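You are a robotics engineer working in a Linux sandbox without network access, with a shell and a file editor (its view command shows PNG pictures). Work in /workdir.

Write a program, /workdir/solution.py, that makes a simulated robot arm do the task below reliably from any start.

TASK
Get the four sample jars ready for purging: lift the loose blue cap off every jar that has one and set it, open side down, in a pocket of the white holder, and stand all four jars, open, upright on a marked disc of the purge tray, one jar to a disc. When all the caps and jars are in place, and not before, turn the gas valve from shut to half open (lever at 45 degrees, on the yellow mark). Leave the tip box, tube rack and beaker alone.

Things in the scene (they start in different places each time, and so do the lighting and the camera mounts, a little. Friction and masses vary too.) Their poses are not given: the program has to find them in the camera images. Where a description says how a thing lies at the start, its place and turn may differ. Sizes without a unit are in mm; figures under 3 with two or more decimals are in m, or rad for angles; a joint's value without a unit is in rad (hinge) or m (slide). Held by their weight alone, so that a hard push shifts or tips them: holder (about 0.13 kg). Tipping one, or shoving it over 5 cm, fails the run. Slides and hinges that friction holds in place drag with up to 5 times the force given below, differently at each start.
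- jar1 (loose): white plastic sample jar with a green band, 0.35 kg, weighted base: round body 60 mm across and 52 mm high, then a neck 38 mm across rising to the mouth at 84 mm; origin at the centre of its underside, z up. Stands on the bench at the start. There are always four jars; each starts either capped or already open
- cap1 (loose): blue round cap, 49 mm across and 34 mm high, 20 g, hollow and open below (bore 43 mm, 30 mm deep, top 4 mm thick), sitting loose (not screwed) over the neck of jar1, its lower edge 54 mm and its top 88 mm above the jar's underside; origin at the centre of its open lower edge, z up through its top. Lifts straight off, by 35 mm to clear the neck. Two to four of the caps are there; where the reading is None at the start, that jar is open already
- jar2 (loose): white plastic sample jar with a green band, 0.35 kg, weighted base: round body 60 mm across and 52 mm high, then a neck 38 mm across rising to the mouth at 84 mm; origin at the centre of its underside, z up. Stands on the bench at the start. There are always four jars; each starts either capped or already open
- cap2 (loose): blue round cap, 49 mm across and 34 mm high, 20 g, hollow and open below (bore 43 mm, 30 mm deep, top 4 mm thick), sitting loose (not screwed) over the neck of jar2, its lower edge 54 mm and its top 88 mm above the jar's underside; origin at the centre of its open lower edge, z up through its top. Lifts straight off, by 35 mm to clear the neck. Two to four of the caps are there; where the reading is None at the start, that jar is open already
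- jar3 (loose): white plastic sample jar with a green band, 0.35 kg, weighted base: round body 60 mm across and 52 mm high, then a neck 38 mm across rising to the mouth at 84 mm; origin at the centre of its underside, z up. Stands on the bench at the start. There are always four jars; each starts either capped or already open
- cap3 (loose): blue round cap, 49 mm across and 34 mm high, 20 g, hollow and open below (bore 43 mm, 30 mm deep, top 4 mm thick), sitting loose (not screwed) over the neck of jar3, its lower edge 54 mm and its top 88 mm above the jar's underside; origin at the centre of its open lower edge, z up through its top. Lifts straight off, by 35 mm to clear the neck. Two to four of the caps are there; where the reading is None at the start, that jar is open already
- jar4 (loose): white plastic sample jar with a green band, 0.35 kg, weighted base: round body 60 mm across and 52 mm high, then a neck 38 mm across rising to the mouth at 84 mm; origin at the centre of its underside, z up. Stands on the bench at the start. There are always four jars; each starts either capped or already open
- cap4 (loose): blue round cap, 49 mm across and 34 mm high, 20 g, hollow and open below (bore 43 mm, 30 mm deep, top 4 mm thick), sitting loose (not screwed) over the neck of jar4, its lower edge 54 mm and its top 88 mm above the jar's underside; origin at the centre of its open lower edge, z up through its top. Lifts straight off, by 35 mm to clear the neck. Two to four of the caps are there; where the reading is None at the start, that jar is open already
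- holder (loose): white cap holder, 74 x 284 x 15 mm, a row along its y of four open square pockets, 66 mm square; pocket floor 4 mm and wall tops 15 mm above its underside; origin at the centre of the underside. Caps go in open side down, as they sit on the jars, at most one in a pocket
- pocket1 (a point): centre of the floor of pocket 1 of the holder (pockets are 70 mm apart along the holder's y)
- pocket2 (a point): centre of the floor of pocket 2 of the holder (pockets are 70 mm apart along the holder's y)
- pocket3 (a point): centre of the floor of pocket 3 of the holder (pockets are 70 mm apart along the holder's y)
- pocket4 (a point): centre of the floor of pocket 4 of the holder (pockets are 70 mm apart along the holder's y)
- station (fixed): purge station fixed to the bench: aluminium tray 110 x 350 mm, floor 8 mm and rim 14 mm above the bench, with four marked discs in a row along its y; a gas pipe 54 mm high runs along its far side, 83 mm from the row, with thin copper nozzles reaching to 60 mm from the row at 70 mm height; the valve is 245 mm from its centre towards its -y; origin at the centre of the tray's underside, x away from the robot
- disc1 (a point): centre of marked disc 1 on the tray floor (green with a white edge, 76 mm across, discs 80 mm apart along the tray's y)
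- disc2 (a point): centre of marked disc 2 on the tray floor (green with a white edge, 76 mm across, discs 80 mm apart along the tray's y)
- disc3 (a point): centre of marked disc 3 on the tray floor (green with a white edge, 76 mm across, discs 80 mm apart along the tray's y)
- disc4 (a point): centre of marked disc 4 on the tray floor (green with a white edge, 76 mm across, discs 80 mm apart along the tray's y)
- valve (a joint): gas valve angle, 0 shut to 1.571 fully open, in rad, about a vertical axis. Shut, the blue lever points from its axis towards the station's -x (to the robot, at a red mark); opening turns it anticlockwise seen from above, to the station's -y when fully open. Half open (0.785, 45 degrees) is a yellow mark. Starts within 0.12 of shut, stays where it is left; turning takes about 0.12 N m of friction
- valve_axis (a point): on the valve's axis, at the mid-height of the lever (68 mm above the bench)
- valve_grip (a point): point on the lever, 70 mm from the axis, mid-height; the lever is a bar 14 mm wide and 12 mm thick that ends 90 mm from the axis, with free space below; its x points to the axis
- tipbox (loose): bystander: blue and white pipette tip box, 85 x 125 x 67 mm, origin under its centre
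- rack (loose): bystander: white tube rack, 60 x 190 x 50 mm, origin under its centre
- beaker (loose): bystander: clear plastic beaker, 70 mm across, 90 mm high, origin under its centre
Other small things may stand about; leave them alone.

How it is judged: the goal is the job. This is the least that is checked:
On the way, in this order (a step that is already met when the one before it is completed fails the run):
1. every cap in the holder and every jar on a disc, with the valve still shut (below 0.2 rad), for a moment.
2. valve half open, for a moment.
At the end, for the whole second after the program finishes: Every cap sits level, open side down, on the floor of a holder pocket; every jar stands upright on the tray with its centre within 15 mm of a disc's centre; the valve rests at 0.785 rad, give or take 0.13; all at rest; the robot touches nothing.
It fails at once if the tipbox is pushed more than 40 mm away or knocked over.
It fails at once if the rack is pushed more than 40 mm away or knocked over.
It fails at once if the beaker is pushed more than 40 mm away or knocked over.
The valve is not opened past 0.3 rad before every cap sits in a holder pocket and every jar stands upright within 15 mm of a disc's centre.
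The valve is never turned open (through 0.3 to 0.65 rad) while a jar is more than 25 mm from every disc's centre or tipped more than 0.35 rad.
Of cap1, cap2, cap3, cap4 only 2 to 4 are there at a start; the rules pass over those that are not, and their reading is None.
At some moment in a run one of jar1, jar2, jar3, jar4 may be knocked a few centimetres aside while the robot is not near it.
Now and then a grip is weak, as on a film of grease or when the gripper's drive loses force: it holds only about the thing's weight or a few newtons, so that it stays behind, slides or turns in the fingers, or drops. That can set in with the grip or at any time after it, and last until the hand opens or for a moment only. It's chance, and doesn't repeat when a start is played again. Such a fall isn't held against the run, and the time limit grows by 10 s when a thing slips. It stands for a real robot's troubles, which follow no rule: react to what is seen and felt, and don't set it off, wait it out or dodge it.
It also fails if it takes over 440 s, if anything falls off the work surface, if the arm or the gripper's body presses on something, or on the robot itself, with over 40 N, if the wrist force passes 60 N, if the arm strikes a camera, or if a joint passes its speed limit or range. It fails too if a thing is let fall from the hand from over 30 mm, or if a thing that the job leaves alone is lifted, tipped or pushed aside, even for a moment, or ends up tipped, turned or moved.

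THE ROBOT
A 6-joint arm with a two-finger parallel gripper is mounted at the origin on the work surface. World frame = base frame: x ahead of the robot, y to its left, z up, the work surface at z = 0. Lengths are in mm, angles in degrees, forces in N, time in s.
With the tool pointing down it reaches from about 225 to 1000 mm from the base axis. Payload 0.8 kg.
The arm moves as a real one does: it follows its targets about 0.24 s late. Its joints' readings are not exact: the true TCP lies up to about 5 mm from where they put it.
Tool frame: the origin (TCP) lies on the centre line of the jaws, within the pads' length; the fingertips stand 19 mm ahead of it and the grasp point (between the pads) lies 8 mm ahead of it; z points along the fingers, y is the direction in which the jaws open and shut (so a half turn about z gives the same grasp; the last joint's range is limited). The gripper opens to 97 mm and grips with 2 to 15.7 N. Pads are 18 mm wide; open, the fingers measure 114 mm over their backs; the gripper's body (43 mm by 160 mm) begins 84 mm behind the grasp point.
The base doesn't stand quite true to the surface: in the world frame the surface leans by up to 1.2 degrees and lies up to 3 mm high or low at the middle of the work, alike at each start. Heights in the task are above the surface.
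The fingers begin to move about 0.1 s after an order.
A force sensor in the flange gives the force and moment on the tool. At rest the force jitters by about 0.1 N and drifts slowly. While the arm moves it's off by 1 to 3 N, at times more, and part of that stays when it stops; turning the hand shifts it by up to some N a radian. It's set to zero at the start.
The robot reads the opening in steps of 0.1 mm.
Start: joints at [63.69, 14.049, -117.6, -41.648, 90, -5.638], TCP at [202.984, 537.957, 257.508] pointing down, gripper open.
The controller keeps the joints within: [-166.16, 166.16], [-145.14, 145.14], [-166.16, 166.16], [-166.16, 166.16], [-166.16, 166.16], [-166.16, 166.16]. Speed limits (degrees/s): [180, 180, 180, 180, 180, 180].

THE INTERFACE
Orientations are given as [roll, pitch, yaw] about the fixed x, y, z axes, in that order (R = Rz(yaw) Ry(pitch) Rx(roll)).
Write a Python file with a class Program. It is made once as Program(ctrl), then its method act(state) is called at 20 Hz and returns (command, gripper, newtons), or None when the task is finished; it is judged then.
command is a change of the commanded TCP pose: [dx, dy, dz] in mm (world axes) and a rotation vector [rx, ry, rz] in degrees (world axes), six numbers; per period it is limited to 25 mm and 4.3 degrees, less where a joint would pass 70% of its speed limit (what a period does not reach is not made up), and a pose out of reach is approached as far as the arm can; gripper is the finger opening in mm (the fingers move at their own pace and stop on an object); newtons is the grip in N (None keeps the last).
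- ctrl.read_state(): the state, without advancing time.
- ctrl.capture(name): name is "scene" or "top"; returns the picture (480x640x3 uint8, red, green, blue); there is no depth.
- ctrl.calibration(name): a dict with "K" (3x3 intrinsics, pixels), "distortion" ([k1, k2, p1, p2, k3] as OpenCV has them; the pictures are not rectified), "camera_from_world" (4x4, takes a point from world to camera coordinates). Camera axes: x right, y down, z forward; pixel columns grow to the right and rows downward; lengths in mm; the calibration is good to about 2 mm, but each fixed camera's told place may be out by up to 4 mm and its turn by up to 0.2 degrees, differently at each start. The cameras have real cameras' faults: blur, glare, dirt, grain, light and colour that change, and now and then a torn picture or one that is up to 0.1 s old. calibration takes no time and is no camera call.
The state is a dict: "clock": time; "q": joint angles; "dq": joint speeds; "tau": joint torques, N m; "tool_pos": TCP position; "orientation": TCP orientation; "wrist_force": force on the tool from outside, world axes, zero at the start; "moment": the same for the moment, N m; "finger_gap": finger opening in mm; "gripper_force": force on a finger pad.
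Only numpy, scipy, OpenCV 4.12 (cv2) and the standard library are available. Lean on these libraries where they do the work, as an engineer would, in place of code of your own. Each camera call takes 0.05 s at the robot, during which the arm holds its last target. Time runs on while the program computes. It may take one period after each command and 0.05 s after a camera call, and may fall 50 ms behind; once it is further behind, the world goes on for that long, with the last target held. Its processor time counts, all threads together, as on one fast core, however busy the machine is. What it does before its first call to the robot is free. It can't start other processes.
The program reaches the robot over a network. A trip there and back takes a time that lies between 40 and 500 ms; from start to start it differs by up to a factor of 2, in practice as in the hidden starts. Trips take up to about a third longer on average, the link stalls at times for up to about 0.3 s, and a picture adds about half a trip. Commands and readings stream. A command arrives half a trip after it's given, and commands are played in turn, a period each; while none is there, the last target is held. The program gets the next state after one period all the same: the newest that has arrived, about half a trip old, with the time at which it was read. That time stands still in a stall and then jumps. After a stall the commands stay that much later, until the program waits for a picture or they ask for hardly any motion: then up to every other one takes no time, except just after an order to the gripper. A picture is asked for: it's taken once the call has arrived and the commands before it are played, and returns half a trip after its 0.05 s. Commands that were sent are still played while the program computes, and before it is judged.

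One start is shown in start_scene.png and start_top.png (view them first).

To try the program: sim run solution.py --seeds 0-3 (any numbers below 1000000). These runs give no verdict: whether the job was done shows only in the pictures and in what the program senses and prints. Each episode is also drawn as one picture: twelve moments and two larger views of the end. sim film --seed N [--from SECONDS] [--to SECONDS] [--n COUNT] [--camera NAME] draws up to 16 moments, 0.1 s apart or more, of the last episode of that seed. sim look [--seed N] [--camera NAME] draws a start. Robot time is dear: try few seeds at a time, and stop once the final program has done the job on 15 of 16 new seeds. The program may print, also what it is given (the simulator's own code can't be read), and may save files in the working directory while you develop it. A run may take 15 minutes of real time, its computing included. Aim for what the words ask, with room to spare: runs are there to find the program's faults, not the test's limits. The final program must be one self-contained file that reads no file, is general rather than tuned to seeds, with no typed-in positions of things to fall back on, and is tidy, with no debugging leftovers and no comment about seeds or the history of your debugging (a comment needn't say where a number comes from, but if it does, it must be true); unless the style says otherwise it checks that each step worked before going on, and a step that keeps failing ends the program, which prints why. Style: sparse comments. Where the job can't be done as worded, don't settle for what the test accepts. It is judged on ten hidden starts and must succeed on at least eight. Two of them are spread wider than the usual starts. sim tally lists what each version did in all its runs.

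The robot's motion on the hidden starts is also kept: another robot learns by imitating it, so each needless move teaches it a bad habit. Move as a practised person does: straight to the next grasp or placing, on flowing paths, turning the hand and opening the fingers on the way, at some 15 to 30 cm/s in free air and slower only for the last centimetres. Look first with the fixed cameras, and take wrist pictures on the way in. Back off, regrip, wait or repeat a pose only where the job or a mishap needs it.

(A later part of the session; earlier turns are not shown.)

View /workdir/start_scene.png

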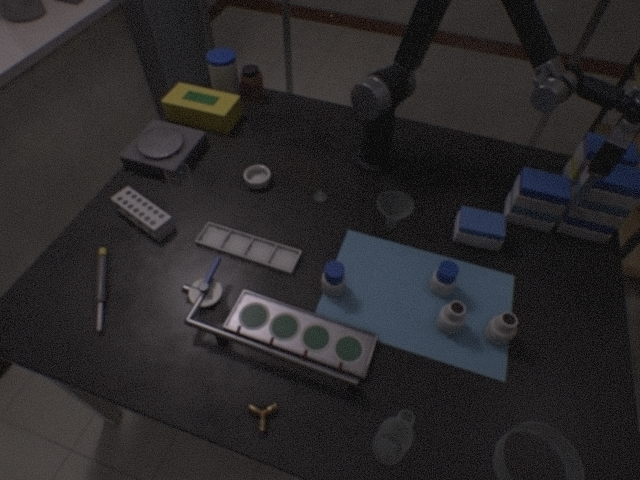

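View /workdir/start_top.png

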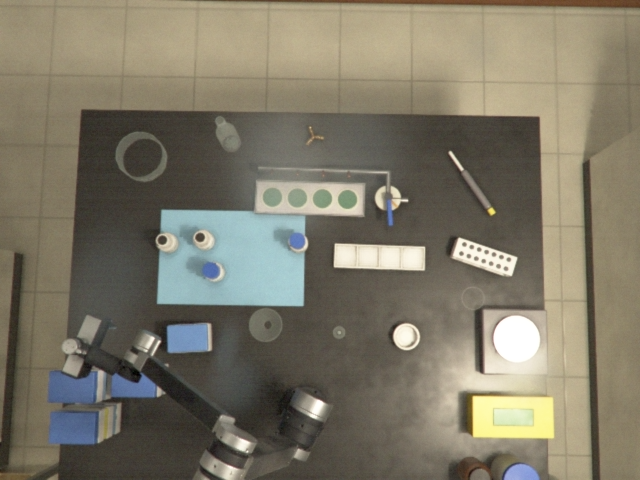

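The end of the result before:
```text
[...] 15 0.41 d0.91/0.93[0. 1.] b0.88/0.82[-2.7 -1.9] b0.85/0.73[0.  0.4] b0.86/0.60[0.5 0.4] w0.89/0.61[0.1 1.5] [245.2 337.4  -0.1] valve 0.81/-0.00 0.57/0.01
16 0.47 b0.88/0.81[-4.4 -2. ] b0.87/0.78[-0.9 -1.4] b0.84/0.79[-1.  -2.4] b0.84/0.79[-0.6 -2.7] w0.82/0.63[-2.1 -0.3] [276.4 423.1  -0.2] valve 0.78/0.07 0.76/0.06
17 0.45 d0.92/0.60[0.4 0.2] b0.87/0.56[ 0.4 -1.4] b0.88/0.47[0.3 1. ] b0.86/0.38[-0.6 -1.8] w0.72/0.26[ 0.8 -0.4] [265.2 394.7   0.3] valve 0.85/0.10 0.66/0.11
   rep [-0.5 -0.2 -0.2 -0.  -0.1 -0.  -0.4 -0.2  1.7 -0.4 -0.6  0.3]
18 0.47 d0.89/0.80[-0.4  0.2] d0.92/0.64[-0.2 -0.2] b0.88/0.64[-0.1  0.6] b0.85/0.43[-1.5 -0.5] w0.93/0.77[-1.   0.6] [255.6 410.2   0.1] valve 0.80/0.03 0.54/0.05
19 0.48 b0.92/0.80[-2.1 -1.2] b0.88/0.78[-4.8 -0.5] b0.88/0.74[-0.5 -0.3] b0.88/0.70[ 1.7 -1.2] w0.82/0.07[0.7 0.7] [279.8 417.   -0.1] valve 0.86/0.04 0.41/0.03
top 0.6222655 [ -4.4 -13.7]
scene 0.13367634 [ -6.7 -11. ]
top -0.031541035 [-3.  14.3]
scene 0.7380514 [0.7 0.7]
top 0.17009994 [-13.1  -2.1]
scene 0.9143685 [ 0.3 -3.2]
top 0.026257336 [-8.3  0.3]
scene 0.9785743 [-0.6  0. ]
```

```bash
cd /workdir; mkdir -p logs; cat > devtail.py <<'E'


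import pickle, copy
class _Ctrl:
    def __init__(s, c, p): s.c, s.p = c, p
    def calibration(s, n): return s.c.calibration(n)
    def read_state(s): return s.c.read_state()
    def capture(s, n):
        im = s.c.capture(n)
        s.p.rec('pic', n, im, s.c.read_state(), s.p.arm.pose, s.p.belief())
        return im
_Base = Program
class Program(_Base):
    def __init__(s, ctrl):
        key = int(abs(ctrl.calibration('top')['camera_from_world'][0, 3]) * 1e4)
        print('key', key)
        s.f = open(f'logs/{key}.pkl', 'wb')
        s.rec('cal', {n: ctrl.calibration(n) for n in ('top', 'scene')})
        super().__init__(_Ctrl(ctrl, s))
    def belief(s):
        b = s.bench
        return dict(jars=[(j.xy, j.capped) for j in b.jars], caps=[dict(vars(c)) for c in b.caps], station=b.station, holder=b.holder, P=[(c.P, c.place) for c in b.cameras], valve=b.valve_angle, cal=s.calibrated, box=b.tip_box)
    def rec(s, *a):
        pickle.dump(a, s.f); s.f.flush()
    def act(s, st):
        out = super().act(st)
        s.rec('st', st, s.arm.pose, s.arm.gap)
        if out is None:
            print('t', st['clock'])
            s.ctrl.capture('top')
        return out
E
cat > go.sh <<'E'
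#!/bin/bash
cat solution.py devtail.py $2 > dev.py; sim run dev.py --seeds $1 | tee -a runs.txt
E
chmod +x go.sh; ./go.sh 0,3
```

```text
seed 0: ran (58.0 s, 0.51 s of it while the program computed)
  peaks (forces smoothed over 0.04 s; joint_speed as a share of its limit): {'wrist_N': 5.96, 'joint_speed': 0.19}
  printed:
    key 515456
    37.3 s: the hand lost what it held
    Stopped: the bench does not look as it should
    t 54.1583
seed 3: ran (61.58 s, 0.47 s of it while the program computed)
  peaks (forces smoothed over 0.04 s; joint_speed as a share of its limit): {'wrist_N': 15.63, 'joint_speed': 0.22}
  printed:
    key 397552
    Done: caps in the holder, jars on the discs, valve half open.
    t 58.6667
seed 0 drawn, picture: /workdir/pics/film_24_0.png
seed 3 drawn, picture: /workdir/pics/film_24_3.png
2 run
```

View /workdir/pics/film_24_0.png

View /workdir/pics/film_24_3.png

```bash
cd /workdir; cat > lg.py <<'E'
import pickle,sys,numpy as np
np.set_printoptions(precision=1,suppress=True,linewidth=200)
def load(k):
    R=[];f=open(f'logs/{k}.pkl','rb')
    while True:
        try:R.append(pickle.load(f))
        except Exception: return R
def bench(R,rec):
    import solution as S
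    cal=R[0][1];b=S.Bench(S.Camera(cal['top']),S.Camera(cal['scene']));B=rec[5]
    for c,(P,pl) in zip(b.cameras,B['P']):c.P,c.place=P,pl
    b.station,b.holder,b.tip_box,b.valve_angle=B['station'],B['holder'],B['box'],B['valve']
    b.jars=[S.Jar(*j) for j in B['jars']];b.caps=[S.Cap(**c) for c in B['caps']]
    return b
if __name__=='__main__':
    import solution as S
    R=load(sys.argv[1]);a=S.Arm();t0,t1=map(float,sys.argv[2:4]);n=int(sys.argv[4]) if len(sys.argv)>4 else 1
    for i,r in enumerate(R):
        if r[0]=='st' and t0<=r[1]['clock']<=t1 and i%n==0:
            a.state=s=r[1];k=np.array([1,1,1,57.3,57.3])
            print('%.2f'%s['clock'],r[2]*k,(a.measured*k)[:4],s['wrist_force'],r[3],'%.1f %.1f'%(s['finger_gap'],s['gripper_force']))
        if r[0]=='pic' and t0<=r[3]['clock']<=t1: print('PIC',r[1],r[3]['clock'])
E
python3 lg.py 515456 34 39; python3 lg.py 397552 0 12 2
```

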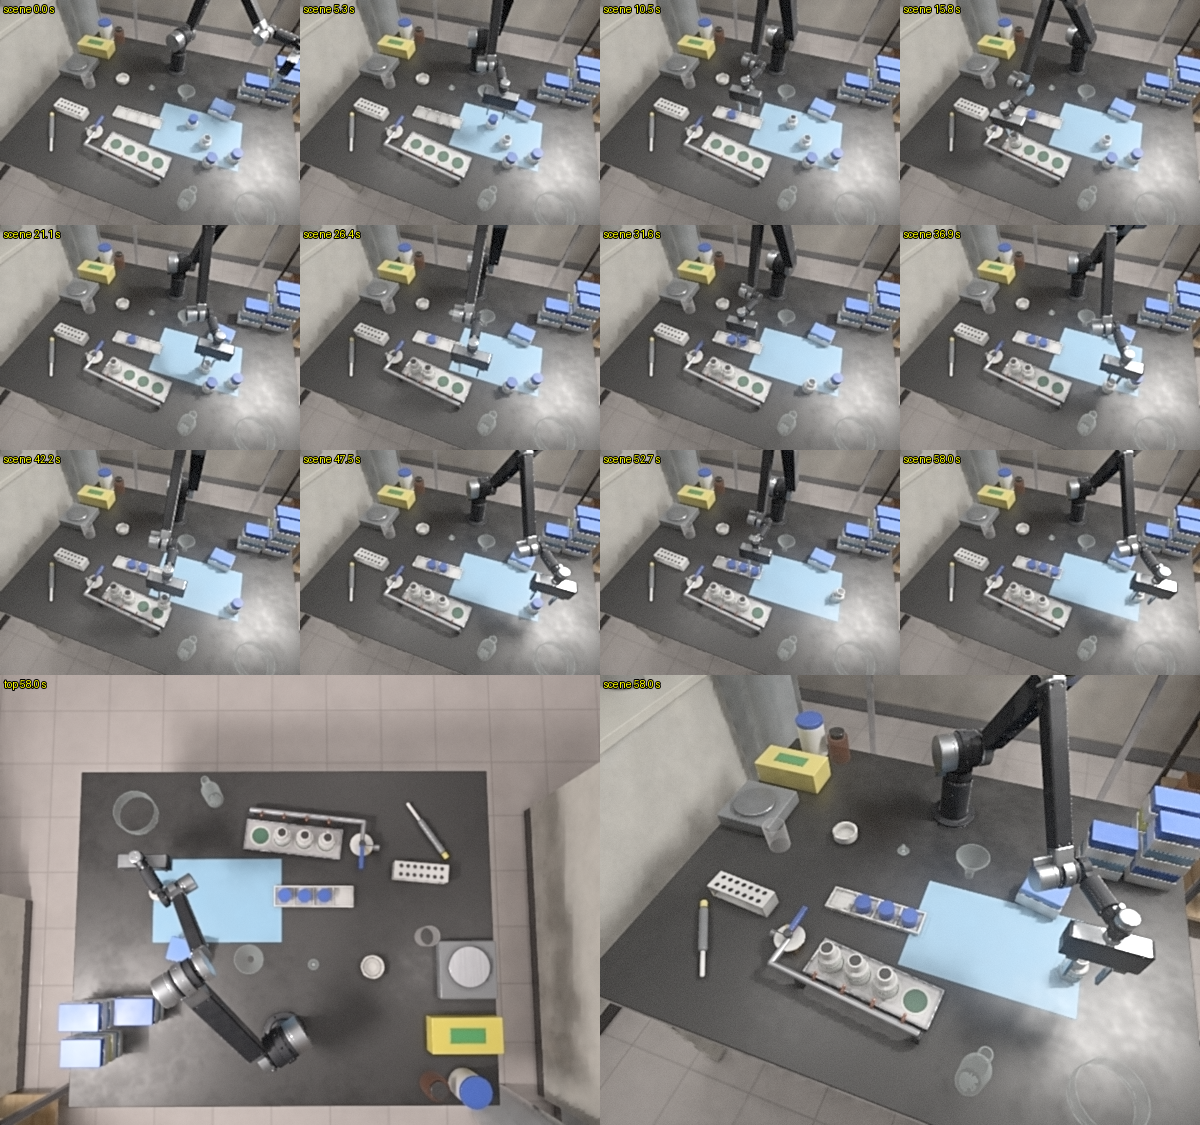

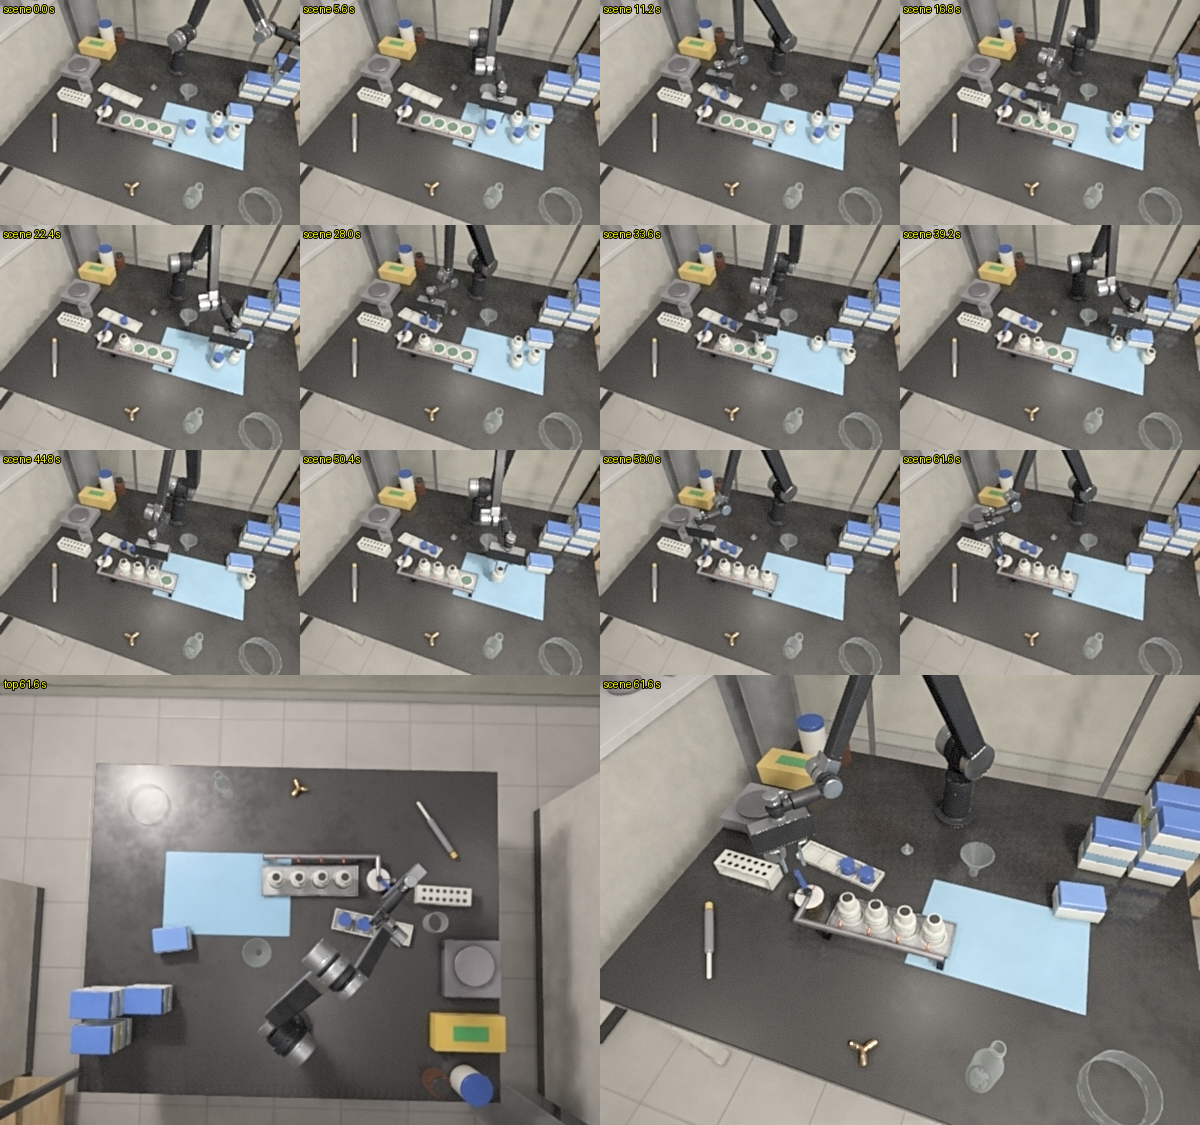

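```text
34.02 [614.8 284.2 117.   -0.   -0. ] [545.7  88.6  94.6  -0.1] [ 4.9 -6.4  0.9] 64.0 64.0 0.0
34.11 [618.3 293.8 117.   -0.   -0. ] [554.  109.9 100.1  -0.1] [ 5.4 -5.5  0.8] 64.0 64.0 0.0
34.15 [621.2 301.9 117.   -0.   -0. ] [558.1 120.5 102.6  -0.1] [ 6.3 -5.9  0.5] 64.0 64.0 0.0
34.20 [623.6 308.5 117.   -0.   -0. ] [562.9 133.3 105.2  -0.1] [ 5.6 -5.9 -0.6] 64.0 64.0 0.0
34.26 [625.5 313.6 117.   -0.   -0. ] [568.3 148.2 107.7  -0.1] [ 5.2 -6.5  0.2] 64.0 64.0 0.0
34.31 [626.8 317.3 117.   -0.   -0. ] [572.9 161.  109.8  -0.1] [ 5.3 -5.8 -0.9] 64.0 64.0 0.0
34.36 [627.6 319.5 117.   -0.   -0. ] [577.5 173.7 111.9  -0.1] [ 6.  -5.7  0.1] 64.0 64.0 0.0
34.42 [628.  320.5 117.   -0.   -0. ] [582.9 188.6 114.3  -0.1] [ 4.5 -6.2  0.4] 64.0 64.0 0.0
34.46 [628.1 320.7 117.   -0.   -0. ] [586.8 199.3 115.9  -0.1] [ 5.5 -5.1 -0.1] 64.0 64.0 0.0
PIC scene 35.1333
34.51 [628.  320.7 116.8  -0.   -0. ] [591.5 212.1 117.8  -0.1] [ 5.3 -5.2  1. ] 64.0 64.0 0.0
35.17 [627.7 320.6 115.9  -0.   -0. ] [628.8 318.2 119.5  -0. ] [ 5.2 -5.8 -0. ] 64.0 64.0 0.0
35.21 [627.1 320.4 113.9  -0.   -0. ] [629.  318.8 119.1  -0. ] [ 5.2 -5.3  0.1] 64.0 64.0 0.0
35.28 [626.3 320.1 110.5  -0.   -0. ] [629.4 319.7 118.5  -0. ] [ 4.9 -5.5  0.1] 64.0 64.0 0.0
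35.34 [625.3 319.8 105.7  -0.   -0. ] [629.6 320.1 118.3  -0.1] [ 5.3 -5.7  0.4] 64.0 64.0 0.0
35.39 [624.6 319.5  99.5  -0.   -0. ] [629.8 320.3 118.1  -0.1] [ 5.4 -5.8 -0.1] 64.0 64.0 0.0
35.44 [624.2 319.4  92.9  -0.   -0. ] [629.9 320.5 118.   -0.1] [ 5.2 -6.  -0.1] 64.0 64.0 0.0
35.49 [624.1 319.3  86.7  -0.   -0. ] [629.9 320.6 118.   -0.1] [ 5.5 -6.  -0.1] 64.0 64.0 0.0
35.54 [624.1 319.3  81.8  -0.   -0. ] [630.  320.7 117.9  -0.1] [ 5.3 -6.   0.1] 64.0 64.0 0.0
35.57 [624.1 319.3  78.3  -0.   -0. ] [629.9 320.7 117.8  -0.1] [ 5.3 -6.1  0.1] 64.0 64.0 0.0
35.62 [624.1 319.3  76.2  -0.   -0. ] [629.9 320.8 117.6  -0.1] [ 5.2 -5.9  0. ] 64.0 64.0 0.0
35.69 [624.1 319.3  75.2  -0.   -0. ] [629.7 320.8 116.7  -0. ] [ 5.5 -5.6  0.2] 64.0 64.0 0.0
35.73 [624.1 319.3  75.    0.    0. ] [629.9 320.9 116.2  -0. ] [ 5.4 -5.4  0.4] 64.0 64.0 0.0
35.77 [624.1 319.3  75.    0.    0. ] [630.6 321.3 115.5  -0. ] [ 5.3 -6.   0.2] 30 64.0 0.0
35.82 [624.1 319.3  75.    0.    0. ] [631.4 321.7 113.8  -0. ] [ 4.8 -5.5  0.3] 30 64.0 0.0
35.87 [624.1 319.3  75.    0.    0. ] [631.6 321.8 110.6  -0. ] [ 5.7 -4.9  0.8] 30 64.0 0.0
35.92 [624.1 319.3  75.    0.    0. ] [630.6 321.5 104.6  -0. ] [ 5.2 -5.3  0.8] 30 64.0 0.0
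35.99 [624.1 319.3  75.    0.    0. ] [628.9 320.8  96.5  -0. ] [ 5.5 -5.7  0.4] 30 64.0 0.0
36.04 [624.1 319.3  75.3   0.    0. ] [627.8 320.4  90.8  -0. ] [ 5.7 -5.   0.1] 30 64.0 0.0
36.09 [624.1 319.3  76.3   0.    0. ] [627. 320.  86.  -0.] [ 5.5 -5.2  0.1] 30 64.0 0.0
36.13 [624.1 319.3  78.8   0.    0. ] [626.6 319.9  82.8  -0. ] [ 4.9 -5.5  0.1] 30 64.0 0.0
36.18 [624.1 319.3  82.8   0.    0. ] [626.3 319.8  80.2  -0. ] [ 5.6 -5.4 -0.3] 30 63.7 0.0
36.23 [624.1 319.3  88.4   0.    0. ] [626.2 319.7  78.7  -0. ] [ 5.9 -5.1 -0.4] 30 60.8 0.0
36.27 [624.1 319.3  95.4   0.    0. ] [626.2 319.7  77.7  -0. ] [ 5.5 -5.1 -0.1] 30 54.8 0.0
36.32 [624.1 319.1 103.    0.    0. ] [626.3 319.7  77.2  -0. ] [ 5.4 -5.2 -0.2] 30 49.2 0.0
36.39 [624.2 318.5 109.8   0.    0. ] [626.3 319.8  76.8  -0. ] [ 5.1 -5.3  0. ] 30 38.4 0.2
36.44 [624.5 317.3 115.    0.    0. ] [626.4 319.7  76.8  -0. ] [ 4.4 -5.6  1.2] 30 37.6 12.0
36.49 [625.  315.1 118.6   0.    0. ] [626.4 319.7  76.8  -0. ] [ 4.3 -5.7  1.1] 30 37.6 12.0
36.53 [625.8 311.5 120.9   0.    0. ] [626.4 319.7  76.8  -0. ] [ 5.  -5.5  1.1] 30 37.6 12.0
36.58 [627.  306.5 122.2   0.    0. ] [626.4 319.7  76.7  -0. ] [ 5.5 -5.1  0.3] 30 37.6 10.9
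36.62 [628.5 299.7 122.8   0.    0. ] [626.4 319.7  76.7  -0. ] [ 5.3 -5.1  0.2] 30 37.6 10.4
36.69 [630.4 291.3 123.    0.    0. ] [625.4 319.3  76.4  -0. ] [ 6.1 -4.7 -1.5] 30 37.6 10.4
36.74 [632.7 281.3 123.    0.    0. ] [624.3 318.9  78.   -0. ] [ 5.3 -4.6 -2.3] 30 37.6 10.4
36.77 [635.3 269.8 123.    0.    0. ] [624.  318.8  80.5  -0. ] [ 5.5 -4.6 -1.2] 30 37.6 10.4
36.83 [638.2 257.1 123.    0.    0. ] [623.7 318.6  86.   -0. ] [ 5.8 -4.9 -1. ] 30 37.5 10.3
36.88 [641.2 243.7 123.    0.    0. ] [623.4 318.5  92.5  -0. ] [ 5.  -5.3 -1.2] 30 36.9 10.3
36.95 [643.7 233.  126.    0.    0. ] [623.1 318.4 102.5  -0. ] [ 5.8 -4.9  0.2] 30 31.4 0.0
36.99 [645.5 224.9 131.    0.    0. ] [623.  318.3 107.2   0.1] [ 5.8 -5.1 -0.2] 30 30.6 0.0
36.99 [646.7 219.5 137.    0.    0. ] [623.  318.3 107.2   0.1] [ 5.8 -5.1 -0.2] 30 30.6 0.0
37.04 [647.3 216.9 143.    0.    0. ] [623.3 317.1 112.1   0.2] [ 5.5 -5.6 -0.3] 30 30.2 0.0
37.12 [647.3 216.9 148.    0.    0. ] [625.7 312.3 117.7   0.3] [ 5.3 -4.8  0. ] 30 30.0 0.0
37.18 [647.3 216.9 151.    0.    0. ] [629.6 305.1 121.6   0.2] [ 5.1 -5.1  0.2] 30 30.0 0.0
37.23 [647.3 216.9 152.    0.    0. ] [633.2 297.8 123.9   0.2] [ 5.7 -4.9  0.5] 30 30.0 0.0
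37.27 [647.3 217.1 151.9   0.    0. ] [635.5 290.3 124.8   0.2] [ 5.6 -5.2  0.7] 30 30.0 0.0
37.35 [647.1 218.  151.5   0.    0. ] [638.4 274.5 124.5   0.1] [ 5.6 -4.8  0.8] 30 30.0 0.0
37.39 [646.8 219.9 150.5   0.    0. ] [639.8 265.  124.3   0. ] [ 5.3 -5.8 -0. ] 30 30.0 0.0
37.44 [646.3 223.2 149.    0.    0. ] [642.  254.2 125.2  -0. ] [ 5.5 -5.9 -1.1] 30 30.0 0.0
37.47 [645.6 227.7 146.8   0.    0. ] [643.2 249.1 126.2  -0.1] [ 5.  -5.4 -1.5] 30 30.0 0.0
37.48 [644.6 233.6 144.    0.    0. ] [644.1 245.9 127.2  -0.1] [ 4.9 -6.3 -1. ] 30 30.0 0.0
37.53 [643.5 240.8 140.6   0.    0. ] [646.  237.2 130.5  -0.1] [ 5.7 -6.1 -1. ] 30 30.0 0.0
37.63 [642.1 249.2 136.6   0.    0. ] [648.4 225.6 139.5  -0.2] [ 5.2 -6.1 -0.3] 30 30.0 0.0
37.68 [640.7 258.  132.4   0.    0. ] [648.9 222.5 143.6  -0.2] [ 5.  -5.7  0.2] 30 30.0 0.0
37.75 [639.4 266.4 128.4   0.    0. ] [648.9 220.  147.7  -0.1] [ 5.8 -5.9  0.5] 64.0 30.0 0.0
37.79 [638.2 273.6 125.    0.    0. ] [648.8 219.3 149.2  -0.1] [ 5.3 -5.4  0.1] 64.0 30.0 0.0
37.84 [637.3 279.4 122.2   0.    0. ] [648.5 219.  150.1  -0.1] [ 5.6 -5.1  0.2] 64.0 30.0 0.0
37.87 [636.6 284.  120.    0.    0. ] [648.4 219.1 150.2  -0.1] [ 5.2 -5.2  0. ] 64.0 30.0 0.0
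37.91 [636.  287.3 118.5   0.    0. ] [648.3 219.1 150.   -0.1] [ 5.3 -5.5 -0.3] 64.0 30.0 0.0
37.99 [635.7 289.2 117.5   0.    0. ] [647.8 220.3 150.1  -0.2] [ 5.9 -5.6 -0.2] 64.0 30.0 0.0
38.05 [635.6 290.1 117.1   0.    0. ] [646.6 224.2 149.5  -0.3] [ 5.2 -6.2 -0. ] 64.0 30.0 0.0
38.10 [635.5 290.3 117.   -0.   -0. ] [645.7 229.5 147.7  -0.3] [ 6.  -6.4  1.5] 64.0 30.0 0.0
PIC scene 38.5917
38.15 [635.5 290.6 117.   -0.   -0. ] [645.  236.2 144.8  -0.3] [ 5.2 -5.9  0.6] 64.0 30.0 0.0
PIC top 0.4833
PIC scene 1.2583
1.80 [203.5 536.6 253.9  69.2   0.1] [202.8 537.5 254.2  69.3] [-0.2  0.1 -0.1] 97.0 96.6 0.0
1.89 [206.8 532.4 252.3  68.4   0.1] [202.8 537.5 254.2  69.3] [-0.1 -0.2 -0.1] 97.0 96.6 0.0
1.98 [213.4 524.  249.1  66.7   0.1] [202.8 537.5 254.2  69.3] [-0.2 -0.1 -0.2] 97.0 96.6 0.0
2.09 [223.3 511.4 244.2  64.3   0.1] [202.8 537.5 254.2  69.3] [ 0.  -0.2 -0. ] 97.0 96.6 0.0
2.18 [236.3 494.9 237.9  61.1   0.1] [202.8 537.5 254.2  69.3] [-0.  -0.1 -0. ] 75.0 96.6 0.0
2.27 [250.6 476.8 231.   57.6   0.1] [202.8 537.5 254.2  69.3] [-0.   0.  -0.1] 75.0 96.6 0.0
2.36 [265.  458.5 224.   54.1   0.1] [202.8 537.5 254.2  69.3] [ 0.  -0.2 -0. ] 75.0 96.6 0.0
2.50 [279.4 440.3 217.   50.5   0.1] [203.9 537.3 254.4  69.1] [-0.3 -0.1 -0.5] 75.0 96.6 0.0
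2.59 [293.7 422.  210.   47.    0.1] [207.4 533.3 253.2  68.2] [-0.2  0.2 -1.3] 75.0 96.6 0.0
2.69 [308.1 403.8 203.1  43.5   0.1] [214.  524.5 249.8  66.6] [ 0.2 -0.1 -1.3] 75.0 96.6 0.0
2.77 [322.5 385.5 196.1  40.    0.1] [222.  514.4 245.9  64.7] [ 0.4 -0.3 -0.1] 75.0 93.3 0.0
2.86 [336.8 367.3 189.1  36.4   0.1] [231.9 502.1 241.2  62.3] [ 0.  -0.5 -0.4] 75.0 82.9 0.0
2.99 [351.2 349.  182.1  32.9   0.1] [249.6 480.  232.7  58.1] [-0.1 -0.3 -0.4] 75.0 75.4 0.0
3.08 [365.6 330.8 175.1  29.4   0.1] [261.4 464.8 226.9  55.2] [-1.4 -0.5 -1.3] 75.0 75.0 0.0
3.19 [380.  312.5 168.2  25.8   0. ] [275.4 447.3 220.3  51.8] [-0.6 -0.7 -1.2] 75.0 75.0 0.0
3.28 [394.3 294.3 161.2  22.3   0. ] [287.9 431.5 214.6  48.7] [ 1.1 -0.6 -0.5] 75.0 75.0 0.0
3.38 [408.7 276.  154.2  18.8   0. ] [300.7 415.4 209.6  45.6] [-0.3 -0.9 -0.6] 75.0 75.0 0.0
3.47 [423.1 257.8 147.2  15.3   0. ] [313.9 399.  205.4  42.4] [-0.1 -0.5 -0.5] 75.0 75.0 0.0
3.58 [437.4 239.5 140.2  11.7   0. ] [329.8 378.8 198.7  38.5] [-0.4 -1.  -0.7] 75.0 75.0 0.0
3.67 [451.7 221.4 133.3   8.2   0. ] [338.9 367.  194.3  36.2] [-0.  -0.8 -0.3] 75.0 75.0 0.0
3.73 [464.7 204.9 127.    5.    0. ] [346.7 357.4 190.7  34.3] [ 0.3 -0.6  0.4] 75.0 75.0 0.0
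3.83 [474.7 192.3 122.2   2.6   0. ] [359.4 341.4 184.7  31.2] [ 0.5 -0.2 -0.6] 75.0 75.0 0.0
3.98 [481.3 183.9 118.9   1.    0. ] [380.1 315.4 174.6  26.2] [ 0.3 -2.  -0. ] 75.0 75.0 0.0
4.06 [484.6 179.7 117.3   0.2   0. ] [390.8 301.9 169.5  23.6] [ 0.6 -2.   0.6] 75.0 75.0 0.0
4.16 [485.3 178.8 117.    0.   -0. ] [405.1 283.9 162.6  20.1] [ 1.4 -0.9 -0.5] 75.0 75.0 0.0
4.28 [485.3 178.8 117.    0.   -0. ] [421.7 262.6 154.4  15.9] [ 1.1 -1.3 -0.4] 75.0 75.0 0.0
4.40 [485.3 178.8 117.    0.   -0. ] [437.6 239.1 144.5  11.6] [ 0.8 -1.4  0.1] 75.0 75.0 0.0
4.47 [485.3 178.8 117.    0.   -0. ] [445.7 225.2 138.2   9. ] [ 0.  -0.8 -0. ] 75.0 75.0 0.0
4.59 [485.3 178.8 117.    0.   -0. ] [458.9 206.8 130.7   5.5] [ 1.  -1.9 -0.1] 75.0 75.0 0.0
PIC scene 5.4167
5.47 [485.5 179.  116.7   0.   -0.1] [485.4 179.4 117.8   0. ] [ 0.3 -1.4 -0.7] 75.0 75.0 0.0
5.56 [486.3 177.5 111.2   0.   -0.1] [485.4 179.3 117.8   0. ] [ 0.5 -1.4 -0.8] 75.0 75.0 0.0
5.64 [487.2 175.9 100.2   0.   -0. ] [485.5 179.3 117.8   0. ] [ 0.5 -1.7 -0.8] 75.0 75.0 0.0
5.75 [487.5 175.4  89.    0.   -0. ] [485.5 179.2 117.8   0. ] [ 0.6 -1.4 -0.6] 75.0 75.0 0.0
5.87 [487.5 175.3  83.2   0.   -0. ] [485.5 179.2 117.8   0. ] [ 0.7 -1.5 -0.7] 75.0 75.0 0.0
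5.96 [487.5 175.3  82.    0.   -0. ] [485.5 179.2 117.8  -0. ] [ 0.6 -1.6 -0.6] 75.0 75.0 0.0
6.06 [487.5 175.3  82.    0.   -0. ] [485.7 179.1 117.5  -0. ] [ 0.2 -1.3 -0.3] 41 75.0 0.0
6.16 [487.5 175.3  82.    0.   -0. ] [486.2 178.8 116.6  -0.1] [ 0.4 -1.6 -0. ] 41 75.0 0.0
6.26 [487.5 175.3  82.3   0.   -0. ] [487.5 178.1 113.   -0.1] [ 0.2 -1.2  0.2] 41 75.0 0.0
6.38 [487.5 175.3  85.7   0.   -0. ] [489.6 177.  104.4  -0.1] [ 0.1 -1.2 -1. ] 41 75.0 0.0
6.47 [487.5 175.3  95.3   0.   -0. ] [490.9 176.5  96.7  -0.1] [ 0.9 -1.6 -0.5] 41 75.0 0.0
6.57 [487.4 175.2 110.2   0.   -0. ] [490.1 175.9  89.2  -0.1] [ 0.2 -1.2 -0.2] 41 75.0 0.0
6.64 [487.1 174.  123.7   0.   -0. ] [489.  175.5  85.6  -0.1] [ 0.1 -1.2 -0.4] 41 72.6 0.0
6.77 [485.9 169.5 130.9   0.   -0. ] [488.4 175.3  83.3  -0. ] [ 0.4 -1.5 -0.3] 41 56.5 0.0
6.83 [483.1 159.5 133.5   0.   -0. ] [488.3 175.2  82.9  -0. ] [-0.9 -2.   1.5] 41 48.6 7.0
6.93 [478.6 143.1 134.    0.   -0. ] [488.4 175.3  82.9  -0. ] [-0.  -1.7  1.3] 41 48.6 7.0
7.03 [472.5 120.5 133.7   0.   -0. ] [488.3 175.2  82.9  -0. ] [ 1.2 -1.5  2.9] 41 48.6 7.0
7.14 [465.3  94.4 131.5   0.   -0. ] [485.8 174.6  85.1  -0. ] [ 0.8 -1.5 -2.5] 41 48.6 7.0
7.24 [458.1  68.  127.8   0.   -0. ] [484.3 174.3  95.   -0. ] [ 1.6 -1.7 -1.8] 41 48.6 7.0
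7.32 [450.9  41.5 123.9   0.   -0. ] [483.1 173.6 104.    0. ] [ 0.4 -1.2 -1.3] 41 48.6 7.0
7.42 [443.6  15.  120.    0.   -0. ] [482.5 171.4 116.    0. ] [ 0.2 -1.2 -1.2] 41 48.6 7.0
7.56 [436.4 -11.4 116.1   0.   -0. ] [484.9 163.9 128.2   0.1] [ 0.7 -1.8 -1.1] 41 48.6 7.0
7.58 [429.1 -37.9 112.3   0.   -0. ] [485.7 161.6 130.1   0.1] [ 0.6 -1.5 -0.5] 41 48.6 7.0
7.67 [421.9 -64.3 108.4   0.   -0. ] [483.7 149.2 133.3   0.1] [ 0.4 -1.8 -0. ] 41 48.6 7.0
7.83 [414.7 -90.8 104.5   0.   -0. ] [474.2 119.3 132.7   0. ] [ 0.7 -2.1 -0.7] 41 48.6 7.0
7.93 [ 407.4 -117.2  100.6    0.    -0. ] [468.2  96.1 130.9   0. ] [-0.3 -0.9  0.2] 41 48.6 7.0
8.06 [ 400.2 -143.7   96.7    0.    -0. ] [459.7  64.5 127.1   0. ] [ 0.4 -2.  -0.7] 41 48.6 7.0
8.17 [ 392.9 -170.2   92.9    0.    -0. ] [452.   36.3 123.2   0. ] [ 0.1 -2.2 -1.1] 41 48.6 7.0
8.26 [ 385.7 -196.5   89.     0.    -0. ] [445.7  12.2 120.5   0. ] [-1.  -0.9 -0.6] 41 48.6 7.0
8.34 [ 379.2 -220.4   85.5    0.    -0. ] [440.1  -9.8 118.8   0. ] [ 0.1 -2.2 -0.2] 41 48.6 7.0
8.38 [ 374.2 -238.8   82.6    0.    -0. ] [437.4 -20.9 118.1   0. ] [-0.2 -2.3  0.8] 41 48.6 7.0
8.57 [ 371.  -250.5   78.8    0.    -0. ] [423.8 -71.7 111.7  -0. ] [ 1.3 -1.7 -0.8] 41 48.6 7.0
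8.63 [ 369.4 -256.1   71.7    0.    -0. ] [419.5 -87.2 109.4  -0. ] [ 0.1 -1.4 -0.8] 41 48.6 7.0
8.75 [ 369.  -257.7   60.4    0.    -0. ] [ 411.  -118.   104.9   -0. ] [ 0.2 -1.4 -1.2] 41 48.6 7.0
8.85 [ 368.9 -257.9   51.7    0.    -0. ] [ 403.1 -144.2  100.7   -0. ] [ 0.1 -1.5 -1. ] 41 48.6 7.0
8.95 [ 368.9 -257.9   48.3    0.    -0. ] [ 393.1 -168.9   95.7   -0. ] [ 0.5 -1.6 -0.7] 41 48.6 7.0
9.04 [ 368.9 -257.9   46.6    0.    -0. ] [ 385.2 -191.    91.6   -0.1] [ 0.3 -0.8 -1.3] 41 48.6 7.0
9.17 [ 368.9 -257.9   45.     0.    -0. ] [ 377.7 -218.4   87.5   -0.1] [ 0.8 -1.6 -0.1] 41 48.6 7.0
9.27 [ 368.9 -257.9   43.3    0.    -0. ] [ 373.  -234.9   84.1   -0.2] [-0.5 -2.  -1. ] 41 48.6 7.0
9.37 [ 368.9 -257.9   41.6    0.    -0. ] [ 370.7 -246.3   78.8   -0.2] [-0.3 -2.1 -0.5] 41 48.6 7.0
9.47 [ 368.9 -257.9   39.9    0.    -0. ] [ 369.7 -252.8   69.7   -0.1] [-0.  -2.4 -0. ] 41 48.6 7.0
9.54 [ 368.9 -257.9   38.2    0.    -0. ] [ 369.1 -255.    62.1   -0.1] [ 0.4 -2.  -0.3] 41 48.6 7.0
9.63 [ 368.9 -257.9   36.5    0.    -0. ] [ 368.7 -256.2   54.8   -0. ] [ 0.  -1.6 -0.8] 41 48.6 7.0
9.76 [ 368.9 -257.9   34.9    0.    -0. ] [ 368.8 -257.1   49.4   -0. ] [ 0.3 -1.8 -0.2] 41 48.6 7.0
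9.86 [ 368.9 -257.9   33.2    0.    -0. ] [ 369.1 -257.5   47.     0. ] [-0.2 -1.8 -0.8] 41 48.6 7.0
9.91 [ 368.9 -257.9   32.1    0.    -0. ] [ 369.1 -257.7   46.1    0. ] [ 0.2 -1.9 -0.2] 41 48.6 7.0
10.01 [ 368.9 -257.9   32.     0.    -0. ] [ 369.2 -257.9   44.3   -0. ] [ 0.3 -1.8 -0.4] 41 48.6 7.0
10.11 [ 368.9 -257.9   32.     0.    -0. ] [ 369.2 -258.    42.5   -0. ] [ 0.3 -1.4 -0.9] 61 48.6 7.0
10.24 [ 368.9 -257.9   32.     0.    -0. ] [ 369.2 -258.1   40.1   -0. ] [ 0.6 -2.4 -0.7] 61 48.6 7.0
10.32 [ 368.9 -257.9   33.3    0.    -0. ] [ 369.2 -258.1   38.7   -0. ] [-0.3 -1.9 -0.9] 61 48.6 7.0
10.43 [ 368.9 -257.9   39.6    0.    -0. ] [ 369.1 -258.1   37.    -0. ] [-0.5 -1.9 -0.9] 61 48.6 7.0
10.55 [ 369.1 -257.5   51.3    0.    -0. ] [ 369.1 -258.1   34.8   -0. ] [ 0.1 -1.5 -0.6] 61 48.6 7.0
10.63 [ 369.8 -254.7   61.7    0.    -0. ] [ 369.1 -258.1   33.6   -0. ] [-0.1 -1.7 -0.8] 61 48.6 7.0
10.73 [ 371.8 -247.4   67.3    0.    -0. ] [ 369.3 -258.3   32.9   -0. ] [ 1.  -2.  -0.7] 61 49.2 0.0
10.86 [ 375.6 -233.4   70.4    0.    -0. ] [ 369.  -258.    32.1   -0. ] [ 0.4 -1.7 -0.5] 61 59.5 0.0
10.94 [ 381.2 -213.3   73.2    0.    -0. ] [ 369.  -258.    32.1   -0. ] [ 0.4 -1.9 -0.1] 61 60.8 0.0
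11.05 [ 388.  -188.3   76.7    0.    -0. ] [ 368.7 -257.8   31.8   -0. ] [-0.  -1.7 -0.3] 64.0 60.9 0.0
11.12 [ 395.2 -162.    80.4    0.    -0. ] [ 368.1 -257.2   33.4   -0. ] [ 0.5 -1.3 -1.3] 64.0 61.1 0.0
11.22 [ 402.4 -135.7   84.1    0.    -0. ] [ 368.4 -257.5   41.1   -0. ] [-0.3 -1.7 -0.6] 64.0 61.1 0.0
11.28 [ 409.6 -109.5   87.8    0.    -0. ] [ 368.7 -257.8   46.4   -0. ] [ 0.2 -1.5 -1.4] 64.0 61.1 0.0
11.38 [416.7 -83.2  91.4   0.   -0. ] [ 370.1 -257.6   56.9   -0.2] [ 0.3 -1.7 -0.3] 64.0 61.1 0.0
11.54 [423.9 -56.9  95.1   0.   -0. ] [ 376.4 -245.    68.2   -0.3] [-0.2 -2.4 -0.2] 64.0 61.1 0.0
11.63 [431.1 -30.6  98.8   0.   -0. ] [ 379.8 -229.4   71.2   -0.3] [-0.1 -2.9 -0.2] 64.0 62.7 0.0
11.68 [438.3  -4.3 102.5   0.   -0. ] [ 382.4 -219.5   72.8   -0.2] [ 0.1 -2.1 -1. ] 64.0 63.6 0.0
11.82 [445.5  22.  106.2   0.   -0. ] [ 391.1 -189.3   77.5   -0.2] [-0.3 -2.2 -1.6] 64.0 64.0 0.0
11.97 [452.7  48.3 109.8   0.   -0. ] [ 401.8 -151.5   83.    -0.2] [ 0.2 -1.9 -1.1] 64.0 64.0 0.0
```

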